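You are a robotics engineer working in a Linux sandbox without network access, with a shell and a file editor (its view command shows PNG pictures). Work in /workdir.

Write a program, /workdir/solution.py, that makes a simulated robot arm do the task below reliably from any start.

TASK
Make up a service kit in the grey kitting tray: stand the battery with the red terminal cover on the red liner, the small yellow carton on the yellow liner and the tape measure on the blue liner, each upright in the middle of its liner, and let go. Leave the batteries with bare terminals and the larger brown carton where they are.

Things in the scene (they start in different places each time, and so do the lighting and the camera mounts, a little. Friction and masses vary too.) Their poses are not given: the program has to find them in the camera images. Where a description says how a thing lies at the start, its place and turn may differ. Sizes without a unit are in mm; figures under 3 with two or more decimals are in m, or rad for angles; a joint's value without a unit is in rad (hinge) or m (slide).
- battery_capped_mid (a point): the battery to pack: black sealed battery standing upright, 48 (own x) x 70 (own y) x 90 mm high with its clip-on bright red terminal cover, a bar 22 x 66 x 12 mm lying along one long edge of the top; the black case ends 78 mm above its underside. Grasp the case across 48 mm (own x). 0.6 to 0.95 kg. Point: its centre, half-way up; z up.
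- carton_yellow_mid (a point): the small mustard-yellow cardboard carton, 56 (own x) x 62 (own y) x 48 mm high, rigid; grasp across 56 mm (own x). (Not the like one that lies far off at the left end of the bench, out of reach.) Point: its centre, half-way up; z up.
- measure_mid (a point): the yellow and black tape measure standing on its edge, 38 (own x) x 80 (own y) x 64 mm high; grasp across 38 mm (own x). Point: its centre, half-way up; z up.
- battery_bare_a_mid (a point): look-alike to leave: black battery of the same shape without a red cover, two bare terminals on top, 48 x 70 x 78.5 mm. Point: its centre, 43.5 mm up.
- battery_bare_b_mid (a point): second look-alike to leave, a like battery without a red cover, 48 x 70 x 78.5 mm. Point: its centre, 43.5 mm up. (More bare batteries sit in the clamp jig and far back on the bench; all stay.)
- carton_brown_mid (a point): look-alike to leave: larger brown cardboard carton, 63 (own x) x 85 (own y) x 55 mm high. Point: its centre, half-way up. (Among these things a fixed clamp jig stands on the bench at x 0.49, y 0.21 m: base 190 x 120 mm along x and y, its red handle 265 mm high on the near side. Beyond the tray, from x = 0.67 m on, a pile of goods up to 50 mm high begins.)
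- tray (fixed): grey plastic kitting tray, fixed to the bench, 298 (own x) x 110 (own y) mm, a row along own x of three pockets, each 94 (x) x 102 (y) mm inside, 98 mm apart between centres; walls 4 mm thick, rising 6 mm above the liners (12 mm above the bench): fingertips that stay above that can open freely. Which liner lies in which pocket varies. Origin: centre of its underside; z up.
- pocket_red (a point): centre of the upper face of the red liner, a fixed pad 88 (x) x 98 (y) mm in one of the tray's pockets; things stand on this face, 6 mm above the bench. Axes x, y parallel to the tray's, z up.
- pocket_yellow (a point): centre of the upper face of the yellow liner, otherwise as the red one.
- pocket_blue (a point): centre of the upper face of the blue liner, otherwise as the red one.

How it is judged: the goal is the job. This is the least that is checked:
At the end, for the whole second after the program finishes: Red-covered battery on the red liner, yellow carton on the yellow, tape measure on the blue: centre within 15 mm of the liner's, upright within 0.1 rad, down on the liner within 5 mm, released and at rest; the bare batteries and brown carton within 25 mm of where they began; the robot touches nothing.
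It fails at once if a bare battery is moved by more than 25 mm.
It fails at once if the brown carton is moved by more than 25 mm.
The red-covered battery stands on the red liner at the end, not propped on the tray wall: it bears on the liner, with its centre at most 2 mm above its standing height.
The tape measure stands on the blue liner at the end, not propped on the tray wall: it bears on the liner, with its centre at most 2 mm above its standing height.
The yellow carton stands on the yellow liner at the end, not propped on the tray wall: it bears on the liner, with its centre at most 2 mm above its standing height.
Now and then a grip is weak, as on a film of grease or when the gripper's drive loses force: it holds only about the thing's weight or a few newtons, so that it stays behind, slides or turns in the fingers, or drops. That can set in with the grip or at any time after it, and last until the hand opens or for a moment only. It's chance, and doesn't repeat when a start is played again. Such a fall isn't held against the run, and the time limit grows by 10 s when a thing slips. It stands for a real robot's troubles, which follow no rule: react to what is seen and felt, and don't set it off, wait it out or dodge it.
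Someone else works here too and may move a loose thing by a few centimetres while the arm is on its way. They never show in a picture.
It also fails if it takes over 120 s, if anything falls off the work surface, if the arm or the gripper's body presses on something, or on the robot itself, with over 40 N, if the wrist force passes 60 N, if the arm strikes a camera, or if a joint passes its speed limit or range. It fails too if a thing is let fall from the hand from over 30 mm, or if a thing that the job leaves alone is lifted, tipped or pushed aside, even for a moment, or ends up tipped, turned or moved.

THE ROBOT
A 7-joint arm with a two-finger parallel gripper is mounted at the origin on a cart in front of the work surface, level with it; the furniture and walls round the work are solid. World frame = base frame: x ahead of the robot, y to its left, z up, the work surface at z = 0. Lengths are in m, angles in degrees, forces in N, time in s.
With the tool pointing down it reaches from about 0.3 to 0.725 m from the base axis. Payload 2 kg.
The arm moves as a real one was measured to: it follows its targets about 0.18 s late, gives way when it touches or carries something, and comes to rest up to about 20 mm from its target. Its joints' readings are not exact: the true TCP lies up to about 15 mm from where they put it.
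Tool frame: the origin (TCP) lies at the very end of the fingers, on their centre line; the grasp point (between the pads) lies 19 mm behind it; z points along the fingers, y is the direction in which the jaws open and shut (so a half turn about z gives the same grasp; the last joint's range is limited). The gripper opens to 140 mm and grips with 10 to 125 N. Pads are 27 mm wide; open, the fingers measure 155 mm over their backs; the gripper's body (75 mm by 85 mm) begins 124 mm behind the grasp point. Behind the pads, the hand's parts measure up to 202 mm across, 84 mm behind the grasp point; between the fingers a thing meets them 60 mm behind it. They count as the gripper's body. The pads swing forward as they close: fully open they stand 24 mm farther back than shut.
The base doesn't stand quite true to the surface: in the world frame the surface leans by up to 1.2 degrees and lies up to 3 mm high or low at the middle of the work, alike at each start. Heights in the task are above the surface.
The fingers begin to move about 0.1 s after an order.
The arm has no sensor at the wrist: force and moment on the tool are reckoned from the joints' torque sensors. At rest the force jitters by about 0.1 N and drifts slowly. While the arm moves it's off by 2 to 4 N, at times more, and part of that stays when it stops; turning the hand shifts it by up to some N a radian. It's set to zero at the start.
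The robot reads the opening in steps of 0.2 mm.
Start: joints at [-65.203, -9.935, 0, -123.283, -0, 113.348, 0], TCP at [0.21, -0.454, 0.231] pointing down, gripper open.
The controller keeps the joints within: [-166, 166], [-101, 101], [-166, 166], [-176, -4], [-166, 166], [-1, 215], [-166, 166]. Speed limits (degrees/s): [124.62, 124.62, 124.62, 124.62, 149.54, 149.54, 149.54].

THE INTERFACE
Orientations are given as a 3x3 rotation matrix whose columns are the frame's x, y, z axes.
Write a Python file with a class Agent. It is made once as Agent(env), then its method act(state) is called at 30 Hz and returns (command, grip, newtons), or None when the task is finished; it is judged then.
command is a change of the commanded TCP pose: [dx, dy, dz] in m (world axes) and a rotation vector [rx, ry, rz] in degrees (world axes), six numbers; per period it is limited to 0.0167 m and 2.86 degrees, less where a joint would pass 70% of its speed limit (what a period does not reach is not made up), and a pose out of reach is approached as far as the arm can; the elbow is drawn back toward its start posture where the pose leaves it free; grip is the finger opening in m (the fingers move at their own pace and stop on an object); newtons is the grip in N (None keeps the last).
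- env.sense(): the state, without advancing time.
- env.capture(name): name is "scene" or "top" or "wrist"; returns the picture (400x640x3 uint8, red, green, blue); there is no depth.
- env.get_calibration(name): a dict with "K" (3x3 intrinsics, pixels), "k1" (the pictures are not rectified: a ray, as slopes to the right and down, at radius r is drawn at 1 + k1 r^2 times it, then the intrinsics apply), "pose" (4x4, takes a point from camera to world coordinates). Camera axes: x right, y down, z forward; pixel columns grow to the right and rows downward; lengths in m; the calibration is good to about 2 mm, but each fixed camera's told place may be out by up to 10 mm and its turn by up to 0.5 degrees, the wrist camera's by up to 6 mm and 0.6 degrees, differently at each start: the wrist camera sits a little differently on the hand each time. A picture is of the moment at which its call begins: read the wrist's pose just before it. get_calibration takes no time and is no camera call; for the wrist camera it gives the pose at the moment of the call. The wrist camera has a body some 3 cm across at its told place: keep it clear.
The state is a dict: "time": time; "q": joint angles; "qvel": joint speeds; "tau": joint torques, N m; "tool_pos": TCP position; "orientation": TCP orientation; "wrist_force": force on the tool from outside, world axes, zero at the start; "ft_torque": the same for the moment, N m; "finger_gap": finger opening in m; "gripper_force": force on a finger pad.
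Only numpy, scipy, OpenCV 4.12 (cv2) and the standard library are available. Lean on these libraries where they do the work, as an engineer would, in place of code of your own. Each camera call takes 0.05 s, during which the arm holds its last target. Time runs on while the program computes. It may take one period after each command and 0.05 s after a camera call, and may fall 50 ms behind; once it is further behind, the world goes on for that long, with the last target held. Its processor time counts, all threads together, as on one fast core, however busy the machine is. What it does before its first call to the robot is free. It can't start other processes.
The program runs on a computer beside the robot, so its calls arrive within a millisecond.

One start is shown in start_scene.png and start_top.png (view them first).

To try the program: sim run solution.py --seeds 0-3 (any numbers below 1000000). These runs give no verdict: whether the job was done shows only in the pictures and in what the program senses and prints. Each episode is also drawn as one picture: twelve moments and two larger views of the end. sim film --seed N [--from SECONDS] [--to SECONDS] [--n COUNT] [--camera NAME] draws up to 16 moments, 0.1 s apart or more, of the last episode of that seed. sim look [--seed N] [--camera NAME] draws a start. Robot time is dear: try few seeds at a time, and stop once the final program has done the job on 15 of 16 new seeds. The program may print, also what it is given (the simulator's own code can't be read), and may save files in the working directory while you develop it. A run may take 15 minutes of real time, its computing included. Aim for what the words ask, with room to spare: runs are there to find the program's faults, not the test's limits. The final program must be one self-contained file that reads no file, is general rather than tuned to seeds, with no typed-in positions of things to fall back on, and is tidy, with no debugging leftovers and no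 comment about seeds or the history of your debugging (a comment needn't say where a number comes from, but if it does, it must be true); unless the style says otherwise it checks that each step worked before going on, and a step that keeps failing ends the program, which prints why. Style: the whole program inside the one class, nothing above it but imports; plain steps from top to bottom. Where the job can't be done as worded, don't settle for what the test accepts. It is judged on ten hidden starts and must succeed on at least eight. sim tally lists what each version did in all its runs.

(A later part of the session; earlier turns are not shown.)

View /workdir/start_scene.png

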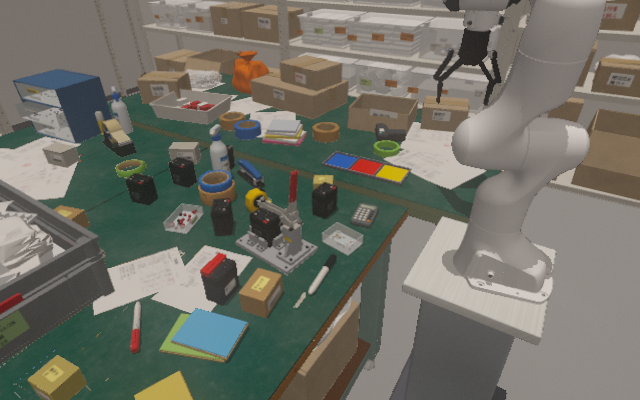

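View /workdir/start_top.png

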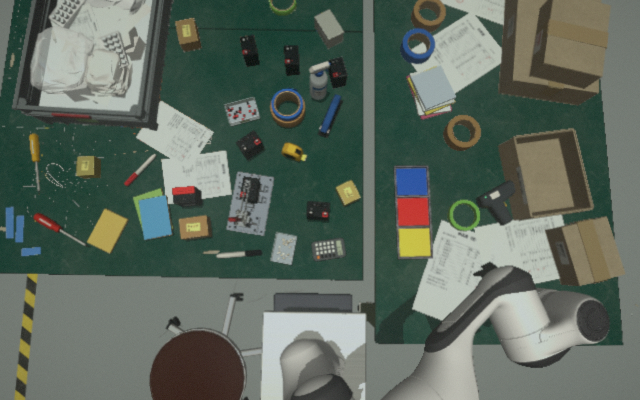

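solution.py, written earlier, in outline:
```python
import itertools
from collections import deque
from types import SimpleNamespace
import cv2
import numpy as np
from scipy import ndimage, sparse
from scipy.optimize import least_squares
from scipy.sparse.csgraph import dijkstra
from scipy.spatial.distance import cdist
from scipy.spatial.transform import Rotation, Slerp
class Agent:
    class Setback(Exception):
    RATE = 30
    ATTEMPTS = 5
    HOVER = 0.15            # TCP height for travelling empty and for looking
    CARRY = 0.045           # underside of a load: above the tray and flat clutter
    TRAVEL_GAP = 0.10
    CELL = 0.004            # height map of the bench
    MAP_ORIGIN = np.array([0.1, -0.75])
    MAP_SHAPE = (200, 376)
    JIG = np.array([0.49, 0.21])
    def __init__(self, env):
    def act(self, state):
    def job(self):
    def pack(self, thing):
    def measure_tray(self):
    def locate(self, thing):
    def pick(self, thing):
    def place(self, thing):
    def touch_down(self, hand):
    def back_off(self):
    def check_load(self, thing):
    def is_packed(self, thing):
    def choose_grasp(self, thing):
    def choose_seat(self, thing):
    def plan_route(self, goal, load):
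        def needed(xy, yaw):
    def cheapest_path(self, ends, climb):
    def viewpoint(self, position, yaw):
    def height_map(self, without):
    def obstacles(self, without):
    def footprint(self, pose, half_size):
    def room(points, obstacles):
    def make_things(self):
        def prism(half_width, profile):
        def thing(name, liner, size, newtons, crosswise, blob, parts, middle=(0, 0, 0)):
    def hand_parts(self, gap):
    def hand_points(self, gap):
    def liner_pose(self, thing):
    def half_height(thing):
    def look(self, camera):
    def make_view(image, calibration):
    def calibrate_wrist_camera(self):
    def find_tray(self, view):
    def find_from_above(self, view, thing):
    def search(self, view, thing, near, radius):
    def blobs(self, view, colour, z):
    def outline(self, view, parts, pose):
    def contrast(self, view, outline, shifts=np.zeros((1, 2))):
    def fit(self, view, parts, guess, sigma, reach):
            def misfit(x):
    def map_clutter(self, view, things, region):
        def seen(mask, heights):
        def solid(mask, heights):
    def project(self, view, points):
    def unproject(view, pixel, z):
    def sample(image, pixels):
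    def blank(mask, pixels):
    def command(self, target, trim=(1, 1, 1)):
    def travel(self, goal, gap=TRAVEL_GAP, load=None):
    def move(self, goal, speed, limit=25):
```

```bash
cd /workdir; cat > tl.py <<'E'
import pickle,sys,numpy as np
from solution import Agent
np.set_printoptions(precision=1,suppress=True,linewidth=170,floatmode='fixed')
R,L=pickle.load(open(f'd/r_{sys.argv[1]}.pkl','rb'));a=Agent.__new__(Agent)
t0,t1,k=float(sys.argv[2]),float(sys.argv[3]),int(sys.argv[4])
for st,T,g in L[::k]:
    if t0<=st['time']<=t1:
        a.state=st;d=a.difference(a.hand(),T);print('%.2f'%st['time'],T[:3,3]*1e3,'%.0f'%a.yaw(T),d[:3]*1e3,d[3:],st['wrist_force'],'%.1f %.0f'%(st['finger_gap']*1e3,st['gripper_force']))
E
python3 tl.py 4d3fa 29 47 4; python3 tl.py 4d3fa 15 20 4
```

```bash
cd /workdir; cat > an6.py <<'E'
import pickle,sys,cv2,numpy as np
from types import SimpleNamespace as NS
from scipy.optimize import least_squares
from solution import Agent
np.set_printoptions(precision=1,suppress=True,linewidth=170)
a=Agent.__new__(Agent);th=a.make_things()[2]
obs=[]
def add(v,T): obs.append([v,T])
for n,ts in(('ca6f9',[(3,14.1),(18.7,26)]),('4d3fa',[(50,58.7),(65,80)])):
    R,L=pickle.load(open(f'd/r_{n}.pkl','rb'))
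    for r in R:
        if any(x<r['t']<y for x,y in ts) and r['fits']:
            q,T,P=max(r['fits'],key=lambda f:f[0])
            if len(P)==3 and P[0][1]=='black':
                v=a.make_view(r['img'],dict(K=r['K'],k1=r['k1'],pose=r['pose']));v.clear=r['clear'].astype('f4');add(v,T)
D,L=pickle.load(open('d/p1.pkl','rb'));W=[d for d in D if d['name']=='wrist']
for i,p in((6,(676.6,88.5,28)),(7,(677,85.7,28)),(12,(689,77,24)),(13,(677,81.5,24))):
    d=W[i];a.state=d['st'];H=a.hand();cal=dict(d['cal']);cal['pose']=H@a.pose((-.0038,.0014,-.0005))@np.linalg.inv(H)@cal['pose'];v=a.make_view(d['img'],cal)
    add(v,a.fit(v,th.parts,a.pose(np.array(p)/1e3,(0,0,-147)),(10,10,3,0,0,5),8)[0])
for i in (2,3):
  R,L=pickle.load(open(f'd/r_ca6f9.pkl','rb'));r=R[-1 if i==2 else [k for k,r in enumerate(R) if r['t']>45][0]]
  v=a.make_view(r['img'],dict(K=r['K'],k1=r['k1'],pose=r['pose']));T0=[o[1] for o in obs[:5]][-1]
  T,q=a.fit(v,th.parts,T0,(10,10,3,0,0,5),12);print(q)
  if q>.4:add(v,T)
print(len(obs))
def prism(w,prof): return np.array([(s*w,y,z) for s in(-1,1) for y,z in prof])/1e3
p0=np.array([11,17, -31,31,33,13,17,-17,-31,14,-32,-15, -27,29,29,11,15,-15,26,-27,12, 7,17,31,17,29, 10,47,-29.])
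def model(p):
    w1,w2,b0,b1,f,fz,t1,t0,r,rz,r2,r2z,c0,c1,g,gz,u1,u0,uz,s,sz,bw,by0,by1,bz0,bz1,tw,ty,tz=p
    case=np.vstack([prism(w1,[(b0,-32),(b1,-32),(f,fz),(t1,32),(t0,32),(r,rz),(r2,r2z)]),prism(w2,[(c0,-32),(c1,-32),(g,gz),(u1,uz),(u0,uz),(s,sz)])])
    return [(prism(bw,[(by0,bz1),(by1,bz0),(by0+4,bz1+3),(by1+2,bz0+4)]),'black'),(case,'gold'),(a.box((-tw,tw),(33,ty),(tz,tz+1)),'yellow')]
# support-function fit of the case and the button
th_=np.radians(np.arange(0,360,10));Dn=np.c_[np.cos(th_),np.sin(th_)]
S=[]
for v,T in obs:
    out=[]
    for k,(C,col) in enumerate(th.parts):
        m=v.colour[col].copy()
        if k==1: m=cv2.morphologyEx(m,cv2.MORPH_OPEN,np.ones((3,3)))
        roi=np.ones_like(m);a.blank(roi,a.project(v,a.apply(T,C)));roi=cv2.dilate(1-roi,np.ones((13,13)))
        if k==0: roi*=cv2.erode(cv2.morphologyEx(v.colour['gold'],cv2.MORPH_CLOSE,np.ones((41,41))),np.ones((1,1)))
        if k==2: out.append(None);continue
        n,l,s,c=cv2.connectedComponentsWithStats((m*roi).astype('u1'));P=np.argwhere(l==1+s[1:,4].argmax())[:,::-1];out.append((P@Dn.T).max(0)+.2)
    S.append(out)
def f(x):
    p=x[:len(p0)];M=model(p);r=[(p-p0)/4]
    for (v,T),s,d in zip(obs,S,x[len(p0):].reshape(-1,6)):
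        T=a.nudged(T,d*(1e-3,1e-3,1e-3,1,1,1));r.append(d/(8,8,4,1,1,4))
        for k in(0,1): r.append(np.arcsinh((a.project(v,a.apply(T,M[k][0]))@Dn.T).max(0)-s[k])*(.4,1)[k])
    return np.concatenate(r)
r=least_squares(f,np.r_[p0,np.zeros(6*len(obs))],max_nfev=30);print(r.x[:len(p0)],np.std(r.fun));print(r.x[len(p0):].reshape(-1,6))
M=model(r.x[:len(p0)]);O=[]
for (v,T),d in zip(obs,r.x[len(p0):].reshape(-1,6)):
    T=a.nudged(T,d*(1e-3,1e-3,1e-3,1,1,1));c=a.project(v,T[:3,3]);k=2.5;h=80
    A=np.array([[k,0,-k*(c[0]-h)],[0,k,-k*(c[1]-h)]]);o=cv2.warpAffine(v.rgb.astype('u1')[...,::-1].copy(),A,(400,400))
    for C,_ in M:cv2.polylines(o,[cv2.convexHull(np.rint(a.project(v,a.apply(T,C))@A[:,:2].T+A[:,2]).astype('i4'))],True,(255,0,255),1)
    O.append(o)
while len(O)%4:O.append(O[0]*0)
cv2.imwrite('d/m.png',np.vstack([np.hstack(O[i:i+4]) for i in range(0,len(O),4)]))
pickle.dump(obs,open('d/obs.pkl','wb'))
E
python3 an6.py
```

View /workdir/d/m.png

```text
29.12 [731.4 194.2 150.0] 20 [ 3.1 -0.1 -0.1] [-0.1 -0.2  0.1] [-0.7 -0.9 -1.7] 100.0 0
29.25 [731.4 194.2 150.0] 20 [ 2.8  0.5 -0.3] [ 0.0 -0.1  0.1] [-1.0 -0.6 -1.7] 100.0 0
29.51 [726.2 191.5 145.0] 20 [7.8 3.6 4.3] [ 0.1 -0.0  0.2] [-0.8 -0.6 -1.3] 100.0 0
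29.64 [710.4 183.5 130.0] 20 [21.9 11.3 18.0] [0.1 0.2 0.5] [-0.1  0.1 -0.3] 86.1 0
29.77 [696.7 176.5 116.9] 19 [28.9 15.4 22.3] [-0.0  0.5  0.7] [-0.2  0.9  0.9] 85.9 0
29.91 [694.7 175.5 115.0] 19 [19.8 10.7  9.4] [-0.3  0.5  0.6] [-0.2 -0.4  0.2] 85.9 0
30.04 [694.7 175.5 115.0] 19 [ 6.2  3.6 -1.5] [-0.6  0.8  0.4] [-0.6  0.1 -0.6] 85.9 0
30.18 [694.7 175.5 115.0] 19 [-1.9 -1.2 -3.3] [-0.6  0.8  0.1] [-1.0 -0.6 -0.5] 85.9 0
30.31 [694.7 175.5 115.0] 19 [-5.5 -3.4 -0.8] [-0.4  0.6 -0.1] [-0.9 -0.9 -1.4] 85.9 0
30.44 [694.7 175.5 115.0] 19 [-6.8 -3.8  1.7] [-0.2  0.3 -0.2] [-0.6 -1.0 -1.5] 85.9 0
30.57 [694.7 175.5 115.0] 19 [-6.5 -3.2  2.6] [-0.0  0.1 -0.2] [-1.3 -1.2 -2.0] 85.9 0
30.71 [694.7 175.5 115.0] 19 [-6.1 -2.6  2.4] [ 0.1  0.0 -0.1] [-1.2 -1.1 -1.9] 85.9 0
30.84 [694.7 175.5 115.0] 19 [-5.9 -2.4  2.4] [ 0.2  0.0 -0.1] [-1.2 -1.0 -1.8] 85.9 0
30.98 [694.7 175.5 115.0] 19 [-5.9 -2.4  2.4] [ 0.2  0.0 -0.1] [-1.3 -1.0 -1.5] 85.9 0
31.11 [694.7 175.5 115.0] 19 [-6.0 -2.3  2.4] [ 0.1  0.0 -0.1] [-1.2 -1.0 -1.5] 85.9 0
31.24 [694.7 175.5 115.0] 19 [-6.2 -1.9  1.8] [ 0.1  0.0 -0.0] [-1.1 -1.2 -1.2] 85.9 0
31.38 [694.7 175.5 115.0] 19 [-6.1 -1.3  0.6] [0.0 0.1 0.0] [-1.5 -1.1 -1.2] 85.9 0
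31.51 [694.7 175.5 109.4] 19 [-4.8 -0.7  5.3] [-0.0  0.0  0.0] [-1.7 -1.0 -1.1] 85.9 0
31.64 [694.7 175.5  95.0] 19 [-3.0 -0.2 18.1] [-0.0 -0.0  0.0] [-1.9 -1.3 -0.3] 85.9 0
31.77 [694.7 175.5  77.9] 19 [-0.9  0.2 28.3] [ 0.0 -0.1 -0.0] [-1.9 -1.4  0.7] 85.9 0
31.91 [694.7 175.5  69.6] 19 [ 2.0  0.9 22.1] [ 0.1 -0.1 -0.0] [-1.3 -0.7 -0.7] 85.9 0
32.04 [694.7 175.5  68.8] 19 [3.8 1.2 5.7] [ 0.1 -0.0  0.0] [-1.0  0.1 -1.1] 85.9 0
32.17 [694.7 175.5  68.8] 19 [ 4.2  1.1 -5.1] [0.0 0.2 0.0] [-1.2 -0.2 -1.7] 85.9 0
32.31 [694.7 175.5  68.8] 19 [ 4.3  1.1 -7.0] [0.0 0.2 0.0] [-1.7 -0.3 -1.0] 85.9 0
32.44 [694.7 175.5  68.8] 19 [ 5.0  1.6 -6.7] [0.0 0.0 0.0] [-2.2 -0.4 -1.3] 85.9 0
32.58 [694.7 175.5  68.8] 19 [ 5.3  1.8 -5.5] [ 0.1 -0.1  0.0] [-2.0 -0.7 -1.7] 85.9 0
32.71 [694.7 175.5  68.8] 19 [ 4.9  1.6 -3.7] [ 0.1 -0.1  0.0] [-1.6 -0.6 -1.9] 85.9 0
32.84 [694.7 175.5  68.8] 19 [ 3.5  1.1 -1.7] [ 0.0 -0.1  0.0] [-1.4 -0.5 -1.9] 85.9 0
32.98 [694.7 175.5  68.8] 19 [1.9 0.5 0.0] [ 0.0 -0.1  0.0] [-1.0 -0.3 -1.6] 85.9 0
33.11 [694.7 175.5  68.8] 19 [ 0.3 -0.0  0.9] [-0.0 -0.1  0.0] [-0.9  0.3 -1.1] 85.9 0
33.29 [694.6 176.1  67.9] 19 [-1.0 -1.0  1.8] [-0.0  0.0 -0.1] [-0.7  0.4 -1.4] 85.9 0
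33.42 [694.2 178.1  65.1] 20 [-1.0 -3.0  4.1] [-0.0  0.1 -0.4] [-0.8 -0.4 -1.0] 85.9 0
33.56 [693.8 179.9  62.6] 20 [-1.2 -3.8  5.5] [-0.0  0.1 -0.4] [-1.0 -0.6 -0.9] 85.9 0
33.69 [693.8 180.0  61.5] 20 [-2.2 -2.0  4.9] [-0.0  0.1 -0.2] [-1.6  0.0 -1.3] 85.9 0
33.83 [693.8 180.0  55.5] 20 [-3.0 -0.4  9.5] [-0.0  0.1 -0.0] [-1.0 -0.4 -1.2] 85.9 0
33.96 [693.8 180.0  44.5] 20 [-3.3 -0.0 18.5] [-0.0 -0.0  0.0] [-1.2 -0.2 -0.5] 85.9 0
34.09 [693.8 180.0  33.1] 20 [-3.1 -0.3 23.7] [ 0.0 -0.1  0.0] [-1.3  0.1 -0.1] 85.9 0
34.23 [693.8 180.0  26.2] 20 [-2.7 -0.7 18.4] [ 0.0 -0.1  0.0] [-0.9 -0.0  0.0] 85.9 0
34.36 [693.8 180.0  24.5] 20 [-2.3 -0.9  6.2] [0.0 0.1 0.0] [-0.8  0.5 -0.6] 85.9 0
34.49 [693.8 180.0  24.5] 20 [-2.5 -1.0 -3.4] [-0.0  0.2  0.0] [-1.1  0.2 -2.0] 85.9 0
34.62 [693.8 180.0  24.5] 20 [-2.5 -1.0 -6.0] [-0.0  0.2  0.0] [-1.2  0.0 -1.5] 85.9 0
34.76 [693.8 180.0  24.5] 20 [-1.5 -0.4 -5.0] [0.0 0.1 0.0] [-1.0  0.1 -1.7] 85.9 0
34.89 [693.8 180.0  24.5] 20 [ 0.1  0.2 -3.5] [ 0.0 -0.1  0.0] [-1.2  0.0 -1.9] 85.9 0
35.02 [693.8 180.0  24.5] 20 [ 1.6  0.6 -2.1] [ 0.1 -0.3  0.0] [-1.5 -0.6 -2.4] 85.9 0
35.16 [693.8 180.0  24.5] 20 [ 2.6  0.8 -1.2] [ 0.1 -0.4  0.0] [-1.9 -0.2 -2.4] 85.9 0
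35.29 [693.8 180.0  24.5] 20 [ 3.0  0.8 -0.9] [ 0.1 -0.4  0.0] [-1.9 -0.4 -2.2] 85.9 0
35.42 [693.8 180.0  24.5] 20 [ 3.0  0.8 -0.8] [ 0.1 -0.4 -0.0] [-1.8 -0.3 -2.3] 85.9 0
35.56 [693.8 180.0  24.5] 20 [ 3.0  0.8 -0.8] [ 0.1 -0.4 -0.0] [-1.9 -0.4 -2.2] 85.9 0
35.69 [693.8 180.0  24.5] 20 [ 3.0  0.8 -0.8] [ 0.1 -0.4 -0.0] [-1.8 -0.3 -2.1] 85.9 0
35.83 [693.8 180.0  24.5] 20 [ 3.0  0.8 -0.9] [ 0.1 -0.4 -0.0] [-1.7 -0.4 -2.0] 85.9 0
35.96 [693.8 180.0  24.5] 20 [ 3.0  0.8 -0.9] [ 0.1 -0.4 -0.0] [-1.9 -0.5 -2.1] 85.9 0
36.09 [693.8 180.0  24.5] 20 [ 3.0  1.0 -0.8] [ 0.1 -0.4 -0.1] [-3.0 -1.8  4.0] 55.5 6
36.23 [693.8 180.0  24.5] 20 [3.7 1.3 1.1] [ 0.2 -0.5 -0.0] [-2.6 -0.5 -3.7] 54.2 40
36.36 [693.8 180.0  27.2] 20 [ 3.7  1.2 -1.6] [ 0.1 -0.5 -0.0] [-2.4 -0.3 -3.1] 54.2 40
36.49 [693.8 180.0  37.0] 20 [  3.4   0.9 -11.5] [ 0.1 -0.5 -0.1] [-2.1 -0.2 -2.8] 54.2 40
36.62 [693.8 180.0  52.5] 20 [  2.1   0.4 -26.2] [ 0.0 -0.3 -0.0] [-1.7 -0.2 -3.7] 54.2 40
36.76 [693.8 180.0  64.5] 20 [  0.9  -0.1 -30.0] [-0.1  0.0 -0.0] [-1.7 -0.8 -4.4] 54.2 40
36.89 [693.8 180.0  69.4] 20 [  1.1  -0.3 -18.5] [-0.1  0.1 -0.0] [-1.7 -1.1 -2.9] 54.2 40
37.02 [693.8 180.0  69.5] 20 [ 1.3 -0.1 -3.0] [-0.0 -0.1 -0.0] [-0.9 -0.0 -1.7] 54.2 40
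37.16 [693.8 180.0  69.5] 20 [0.8 0.1 4.4] [ 0.0 -0.2 -0.0] [-0.3 -0.3 -2.0] 54.2 40
37.34 [693.3 179.9  69.5] 20 [0.4 0.2 5.0] [-0.0 -0.1  0.2] [-0.3 -0.1 -2.2] 54.2 40
37.48 [687.7 177.8  71.1] 16 [5.8 2.2 3.3] [-0.0 -0.0  3.6] [ 0.0 -0.1 -1.9] 54.2 40
37.61 [676.5 171.1  81.7] 10 [15.3  8.4 -9.0] [0.1 0.2 9.0] [ 0.2  0.0 -1.8] 54.2 40
37.79 [661.8 156.6  95.6] 5 [ 21.0  16.8 -23.1] [0.0 0.9 8.0] [-0.8  0.4 -3.5] 54.2 40
37.92 [643.1 135.0 102.0] 3 [ 30.5  30.0 -20.1] [-0.2  1.0  6.2] [-0.6  1.3 -3.7] 54.2 40
38.06 [619.2 112.5 102.0] 3 [42.0 37.8 -7.3] [-0.4  0.9  3.2] [-1.2  1.1 -1.8] 54.2 40
38.24 [593.9  92.4 100.6] 3 [40.0 27.4  4.1] [-0.6  0.4  0.7] [-0.1 -1.1 -2.0] 54.2 40
38.38 [576.2  71.6  89.9] 3 [33.2 27.5 16.2] [-0.5  0.5 -0.6] [ 0.5 -0.2 -1.8] 54.2 40
38.51 [569.6  46.2  75.8] 3 [17.7 36.0 25.4] [-0.3  0.3 -1.0] [-1.1 -0.5 -0.7] 54.2 40
38.69 [567.8  15.8  69.5] 3 [-4.1 37.4 12.5] [-0.0  0.3 -0.7] [-1.0  1.1 -1.5] 54.2 40
38.83 [564.6 -17.1  69.5] 3 [-9.0 45.8 -0.0] [ 0.1  0.5 -0.6] [-2.1  0.7 -2.9] 54.2 40
38.96 [554.1 -47.8  69.5] 3 [-0.4 50.4 -3.9] [ 0.2  0.5 -0.3] [-1.7  2.7 -2.3] 54.2 40
39.14 [535.6 -75.0  69.5] 3 [13.9 34.3 -2.5] [ 0.2  0.3 -0.1] [ 0.7  0.4 -1.6] 54.2 40
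39.27 [513.5 -99.9  69.5] 3 [26.1 32.4 -0.8] [ 0.2  0.2 -0.2] [ 0.1  0.7 -1.9] 54.2 40
39.41 [ 492.4 -125.5   69.5] 3 [32.4 38.3 -0.0] [ 0.4  0.2 -0.2] [ 0.4  1.4 -1.9] 54.2 40
39.59 [ 474.6 -153.4   69.5] 3 [23.1 37.6  0.4] [ 0.8  0.1 -0.2] [-1.2  0.2 -0.8] 54.2 40
39.73 [ 459.4 -183.0   69.5] 3 [20.6 46.2  1.5] [ 1.1 -0.0 -0.3] [-1.2 -0.5 -1.2] 54.2 40
39.86 [ 447.3 -213.8   69.5] 3 [18.9 55.7  2.2] [ 1.3 -0.3 -0.3] [-1.4  0.5 -1.7] 54.2 40
40.04 [ 440.7 -246.1   69.5] 3 [ 8.0 48.3  2.4] [ 1.0 -0.5 -0.2] [-1.1 -0.1 -2.1] 54.2 40
40.17 [ 436.5 -277.5   69.5] 3 [ 1.1 53.6  2.8] [ 0.9 -0.7 -0.2] [-2.2 -0.4 -3.1] 54.2 40
40.31 [ 433.2 -296.3   69.5] 3 [-1.9 48.2  4.5] [ 0.6 -1.0 -0.0] [-2.5  0.9 -3.0] 54.2 40
40.49 [ 432.0 -300.7   69.5] 3 [-2.9 17.4  5.3] [ 0.0 -0.9  0.1] [-1.0 -1.9 -1.6] 54.2 40
40.62 [ 432.0 -300.7   69.5] 3 [-3.2  4.7  2.3] [-0.3 -0.6  0.0] [-1.7 -0.8 -1.5] 54.2 40
40.76 [ 432.0 -300.7   69.5] 3 [-1.3  2.0 -0.7] [-0.4 -0.3  0.1] [-2.9  0.1 -1.3] 54.2 40
40.94 [ 432.0 -300.7   69.1] 3 [ 2.8  1.1 -2.1] [-0.5 -0.2  0.4] [-2.4  0.4 -1.7] 54.2 40
41.08 [ 431.9 -300.8   64.0] 3 [ 4.2 -0.3  3.0] [-0.6 -0.2  0.3] [-2.7  0.2 -1.3] 54.2 40
41.21 [ 431.7 -300.8   52.9] 3 [ 3.6 -1.4 13.4] [-0.6  0.1  0.1] [-1.9  0.1 -1.3] 54.2 40
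41.34 [ 431.5 -300.9   43.2] 3 [ 0.9 -2.1 19.0] [-0.5  0.6  0.0] [-0.8 -0.2 -1.4] 54.2 40
41.48 [ 431.5 -300.9   39.5] 3 [-2.9 -2.5 14.4] [-0.2  1.3  0.1] [-1.1 -0.3 -1.3] 54.2 40
41.61 [ 431.5 -300.9   39.5] 3 [-3.5 -2.9  5.0] [-0.1  1.4  0.2] [-1.0  0.2 -1.9] 54.2 40
41.74 [ 431.5 -300.9   39.5] 3 [-2.7 -2.3 -1.2] [0.0 1.2 0.2] [-2.1 -0.4 -1.6] 54.2 40
41.88 [ 431.5 -300.9   39.5] 3 [-1.1 -1.4 -3.1] [0.1 0.9 0.1] [-2.3 -0.5 -1.0] 54.2 40
42.01 [ 431.5 -300.9   39.5] 3 [ 0.8 -1.0 -3.3] [0.1 0.6 0.1] [-2.5 -0.7 -1.2] 54.2 40
42.14 [ 431.5 -300.9   39.5] 3 [ 1.9 -1.2 -3.4] [0.0 0.3 0.0] [-2.5 -1.2 -1.6] 54.2 40
42.27 [ 431.5 -300.9   39.5] 3 [ 2.1 -1.5 -3.7] [0.0 0.2 0.0] [-2.8 -1.0 -1.8] 54.2 40
42.41 [ 431.5 -300.9   39.5] 3 [ 2.0 -1.6 -3.9] [ 0.1  0.1 -0.0] [-2.0 -0.7 -1.9] 54.2 40
42.54 [ 431.5 -300.9   39.5] 3 [ 1.7 -1.1 -3.1] [ 0.1  0.0 -0.1] [-1.9 -0.7 -2.1] 54.2 40
42.67 [ 431.5 -300.9   39.5] 3 [ 1.6 -0.4 -1.7] [ 0.1 -0.1 -0.1] [-1.9 -0.5 -2.3] 54.2 40
42.81 [ 431.5 -300.9   39.5] 3 [ 1.5  0.4 -0.3] [ 0.2 -0.3 -0.1] [-1.6 -0.6 -2.8] 54.2 40
42.94 [ 431.5 -300.9   39.5] 3 [1.3 1.0 0.6] [ 0.2 -0.3 -0.1] [-1.9 -0.9 -2.9] 54.2 40
43.08 [ 431.5 -300.9   38.3] 3 [1.1 1.5 2.0] [ 0.2 -0.4 -0.1] [-1.8 -0.8 -3.1] 54.2 40
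43.21 [ 431.5 -300.9   35.9] 3 [0.9 1.8 4.2] [ 0.3 -0.4 -0.1] [-1.5 -0.9 -2.7] 54.2 40
43.34 [ 431.5 -300.9   33.5] 3 [0.2 2.5 5.9] [ 0.4 -0.3 -0.1] [-1.8 -1.1 -2.3] 54.2 40
43.48 [ 431.5 -300.9   31.1] 3 [-0.5  3.1  7.4] [ 0.4 -0.3 -0.1] [-1.6 -0.9 -2.0] 54.2 40
43.61 [ 431.5 -300.9   28.7] 3 [-0.8  3.5  8.8] [ 0.4 -0.4 -0.1] [-1.7 -1.0 -1.9] 54.2 40
43.74 [ 431.5 -300.9   26.3] 3 [-1.0  3.6 10.4] [ 0.4 -0.4 -0.1] [-1.9 -0.8 -1.8] 54.2 40
43.88 [ 431.5 -300.9   23.9] 3 [-1.1  2.9 11.3] [ 0.3 -0.4  0.1] [-2.1 -0.5 -1.7] 54.2 40
44.01 [ 431.5 -300.9   21.5] 3 [-1.4  2.1 11.2] [ 0.1 -0.3  0.2] [-2.0 -0.0 -1.6] 54.2 40
44.14 [ 431.5 -300.9   19.1] 3 [-1.8  1.5 10.7] [ 0.1 -0.1  0.4] [-2.2  0.1 -1.6] 54.2 40
44.27 [ 431.5 -300.9   16.7] 3 [-2.0  1.2 10.3] [ 0.0 -0.1  0.4] [-1.8  0.2 -1.4] 54.2 40
44.41 [ 431.5 -300.9   14.3] 3 [-2.0  1.0 10.2] [ 0.0 -0.0  0.5] [-2.1  0.1 -1.4] 54.2 40
44.54 [ 431.5 -300.9   11.9] 3 [-1.6  0.9 10.6] [-0.0 -0.0  0.5] [-4.5  0.9  3.5] 54.2 41
44.67 [ 431.5 -300.9    9.5] 3 [-1.5  0.7 13.1] [-0.0 -0.0  0.4] [-3.0  0.6  1.8] 54.2 41
44.81 [ 431.5 -300.9    9.5] 3 [-1.5  0.6 13.0] [-0.0 -0.0  0.2] [-3.2  0.9  3.4] 54.2 41
44.94 [ 431.5 -300.9    9.5] 3 [-0.5  0.0 10.9] [-0.1 -0.2  0.2] [-2.8 -0.2 -0.6] 74.1 0
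45.08 [ 431.5 -300.9    9.5] 3 [-0.5  0.1  8.0] [-0.1 -0.1  0.1] [-2.9 -0.2 -0.8] 74.3 0
45.21 [ 431.5 -300.9   16.9] 3 [-0.4  0.0 -0.5] [-0.1 -0.0  0.1] [-2.5 -0.4 -1.1] 74.3 0
45.34 [ 431.5 -300.9   36.1] 3 [  0.7  -0.7 -19.1] [-0.1 -0.1  0.1] [-3.6  0.3 -1.7] 74.3 0
45.48 [ 431.5 -300.9   62.8] 3 [  5.2  -3.9 -41.3] [-0.5 -0.5  0.1] [-2.4  0.6 -3.5] 74.3 0
45.61 [ 431.5 -300.9   89.3] 3 [  8.3  -5.6 -53.5] [-0.5 -0.6  0.1] [-2.4 -0.2 -4.5] 74.3 0
45.74 [ 431.5 -300.9  108.1] 3 [  9.5  -5.4 -45.7] [-0.3 -0.5  0.1] [-1.8  0.5 -2.8] 74.3 0
45.88 [ 431.5 -300.9  115.0] 3 [  9.3  -4.2 -22.3] [-0.2 -0.6  0.1] [-0.3 -0.5 -0.9] 74.3 0
46.01 [ 437.8 -300.4  119.5] 3 [ 1.2 -2.7 -5.1] [-0.2 -0.8  0.0] [-1.4 -1.4 -1.2] 74.3 0
46.14 [ 458.2 -298.7  134.0] 3 [-21.0  -1.9 -11.2] [-0.2 -0.7 -0.0] [-2.8 -1.9 -2.3] 99.6 0
46.27 [ 477.0 -297.1  147.3] 3 [-34.4   0.3 -17.7] [-0.0 -0.3 -0.0] [-3.0 -1.0 -3.3] 100.0 0
46.41 [ 480.8 -296.8  150.0] 3 [-22.9   2.9  -6.6] [-0.1 -0.9 -0.0] [-1.3 -0.5 -1.8] 100.0 0
46.54 [ 480.8 -296.8  150.0] 3 [-8.2  3.6  4.4] [-0.2 -0.7  0.0] [-0.9 -0.5 -1.5] 100.0 0
46.67 [ 480.8 -296.8  150.0] 3 [-1.0  1.8  5.4] [-0.1 -0.4  0.0] [-0.9 -0.9 -0.2] 100.0 0
46.81 [ 480.8 -296.8  150.0] 3 [1.1 0.1 1.2] [0.0 0.0 0.0] [-1.1 -1.1 -0.4] 100.0 0
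15.12 [ 526.6 -299.9   74.3] -88 [ 4.6  0.2 -2.6] [0.0 0.2 0.2] [ -2.1  -1.1 -10.5] 46.8 81
15.26 [ 526.6 -299.9   74.3] -88 [ 4.2 -0.5 -2.6] [0.1 0.2 0.2] [ -1.7  -0.6 -10.3] 46.8 81
15.39 [ 526.6 -299.9   74.3] -88 [ 3.6 -1.5 -2.6] [0.1 0.1 0.0] [ -1.3  -0.7 -10.1] 46.8 81
15.53 [ 526.6 -299.9   74.3] -88 [ 3.2 -2.1 -2.7] [ 0.2  0.1 -0.0] [ -1.0  -0.7 -10.6] 46.8 81
15.66 [ 526.6 -299.9   74.3] -88 [ 3.5 -2.1 -2.2] [ 0.2  0.0 -0.1] [ -0.8  -0.8 -10.4] 46.8 81
15.79 [ 526.6 -299.9   74.3] -88 [ 4.1 -1.7 -0.9] [ 0.2 -0.1 -0.0] [ -0.2  -0.9 -10.4] 46.8 81
15.93 [ 526.6 -299.9   74.3] -88 [ 4.3 -1.0  0.4] [ 0.2 -0.2  0.0] [  0.0  -1.3 -10.2] 46.8 81
16.11 [ 526.5 -299.9   72.0] -88 [2.8 0.7 3.4] [ 0.3 -0.2  0.0] [  0.0  -1.7 -10.4] 46.8 81
16.24 [ 526.4 -299.9   63.9] -88 [ 1.2  1.8 11.4] [ 0.4 -0.2 -0.0] [ 0.5 -0.9 -9.3] 46.4 94
16.38 [ 526.2 -299.9   51.9] -88 [-1.9  3.6 20.4] [ 0.6  0.0 -0.1] [ 0.7 -2.1 -8.8] 46.4 94
16.51 [ 526.1 -299.9   44.8] -87 [-7.1  6.6 21.7] [ 0.9  0.5 -0.1] [-0.4 -1.4 -8.3] 46.4 94
16.64 [ 526.1 -299.9   43.4] -87 [-9.2  7.8 14.2] [ 0.9  0.5 -0.1] [-1.4 -0.4 -8.9] 46.4 94
16.77 [ 526.1 -299.9   43.4] -87 [-8.3  7.3  5.8] [ 0.8  0.4 -0.1] [ -1.5  -1.3 -10.2] 46.4 94
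16.91 [ 526.1 -299.9   43.4] -87 [-6.2  6.3  1.2] [ 0.6  0.2 -0.1] [-1.5 -0.5 -9.8] 46.4 94
17.04 [ 526.1 -299.9   43.4] -87 [-4.5  5.1 -0.2] [ 0.4 -0.0 -0.0] [-1.4 -0.2 -9.6] 46.4 94
17.18 [ 526.1 -299.9   43.4] -87 [-3.7  4.0 -0.1] [ 0.2 -0.1  0.1] [-0.9  0.3 -9.5] 46.4 94
17.31 [ 526.1 -299.9   43.4] -87 [-3.5  3.1 -0.0] [ 0.1 -0.2  0.2] [-0.7  0.6 -9.3] 46.4 94
17.44 [ 526.1 -299.9   43.4] -87 [-3.2  2.3  0.1] [ 0.0 -0.2  0.3] [-1.2  0.7 -9.1] 46.4 94
17.57 [ 526.1 -299.9   43.4] -87 [-1.9  1.1  0.2] [-0.1 -0.2  0.3] [-1.0  0.6 -9.7] 46.4 94
17.71 [ 526.1 -299.9   43.4] -87 [-0.2 -0.1  0.0] [-0.1 -0.3  0.3] [-0.8  0.5 -9.5] 46.4 94
17.84 [ 526.1 -299.9   41.0] -87 [ 1.3 -0.9  2.0] [-0.2 -0.3  0.3] [-0.4  0.6 -9.4] 46.4 94
17.98 [ 526.1 -299.9   38.6] -87 [ 1.8 -1.2  3.5] [-0.1 -0.3  0.4] [-0.2  0.6 -8.9] 46.4 94
18.11 [ 526.1 -299.9   36.2] -87 [ 1.2 -0.8  3.9] [-0.0 -0.2  0.4] [-0.1 -0.5 -8.8] 46.4 94
18.24 [ 526.1 -299.9   33.8] -87 [ 0.2 -0.3  3.8] [0.1 0.0 0.3] [ 0.9 -1.1 -8.5] 46.4 94
18.38 [ 526.1 -299.9   31.4] -87 [ 0.2 -0.1  5.4] [0.1 0.1 0.2] [ 0.7 -0.6 -5.2] 46.4 94
18.51 [ 526.1 -299.9   29.0] -87 [ 0.2 -0.0  7.8] [0.1 0.1 0.1] [ 0.9 -1.3 -5.7] 46.4 94
18.64 [ 526.1 -299.9   26.6] -87 [ 0.3 -0.0 10.1] [0.1 0.1 0.0] [ 0.5 -0.9 -4.4] 46.4 94
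18.77 [ 526.1 -299.9   24.2] -87 [ 0.4 -0.0 12.5] [ 0.1  0.1 -0.0] [ 0.1 -0.5 -3.1] 46.4 94
18.91 [ 526.1 -299.9   22.4] -87 [ 0.7 -0.3 14.2] [ 0.0  0.0 -0.1] [-0.2 -0.2 -1.8] 46.4 95
19.04 [ 526.1 -299.9   22.4] -87 [ 1.3 -0.7 13.8] [-0.0 -0.1 -0.1] [ 1.0 -1.2 -0.7] 52.2 0
19.18 [ 526.1 -299.9   22.4] -87 [ 4.1 -2.6 14.4] [-0.3 -0.5 -0.1] [ 0.4 -1.0 -0.7] 66.4 0
19.31 [ 526.1 -299.9   23.1] -87 [ 4.7 -3.2 13.9] [-0.4 -0.6 -0.1] [ 0.2 -1.0 -0.6] 66.4 0
19.44 [ 526.1 -299.9   33.5] -87 [ 4.8 -3.2  3.5] [-0.4 -0.7 -0.1] [ 0.2 -0.9 -0.3] 66.4 0
19.57 [ 526.1 -299.9   55.7] -87 [  5.7  -3.6 -18.0] [-0.4 -0.7 -0.0] [-0.1 -1.1 -1.4] 66.4 0
19.71 [ 526.1 -299.9   82.4] -87 [  9.0  -5.1 -38.0] [-0.6 -1.1  0.0] [ 0.5 -0.9 -2.8] 66.4 0
19.84 [ 526.1 -299.9  104.3] -87 [  9.7  -4.7 -41.0] [-0.5 -0.9  0.1] [ 0.8 -0.8 -2.4] 66.4 0
19.98 [ 526.1 -299.9  114.3] -87 [  9.1  -3.5 -23.5] [-0.3 -0.7  0.1] [ 0.7  0.3 -0.9] 66.4 0
```

```text
0.5432023554823124
0.5105262792208892
16
[ 11.5  17.3 -29.9  35.3  37.   -4.1  14.9 -14.9 -30.    9.8 -33.2 -10.6 -26.3  30.   25.5  11.8  12.6 -13.   24.1 -27.6   8.1   5.7  14.4  26.8  11.6  28.1  10.   47.
 -29. ] 0.6193445131780096
[[  0.5  -1.1   3.   -0.5  -0.1  -0.4]
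 [ -0.4   1.2   1.6   0.2  -0.1  -0.8]
 [ -1.5   2.3   2.8   0.    0.2  -0.6]
 [  0.1   0.9  -1.7   1.5   0.3  -0.3]
 [ -0.2  -1.    1.2  -1.    0.4  -0.2]
 [ -0.1  -0.6  -3.3  -0.2  -1.1  -0.8]
 [ -0.5  -0.3  -6.3  -0.3  -0.6  -1.1]
 [ -0.6  -0.5  -5.8   0.4  -0.7  -0.7]
 [ -0.2   0.9  -3.9  -1.2   0.4  -1. ]
 [  0.1   1.2 -12.8  -0.6   0.3   0.1]
 [ -1.8  -0.2   4.4  -0.1  -0.8  -1.9]
 [ -1.7   0.5   6.5  -0.2  -0.8  -1.1]
 [ -0.3   1.8   0.6   0.8   0.2  -0.9]
 [ -0.1   0.8   1.5  -0.1  -0.6  -2.4]
 [  1.7   0.   -2.1  -0.3  -1.1  -1.2]
 [  0.3   0.3   0.9  -1.3  -1.5  -1.8]]
```

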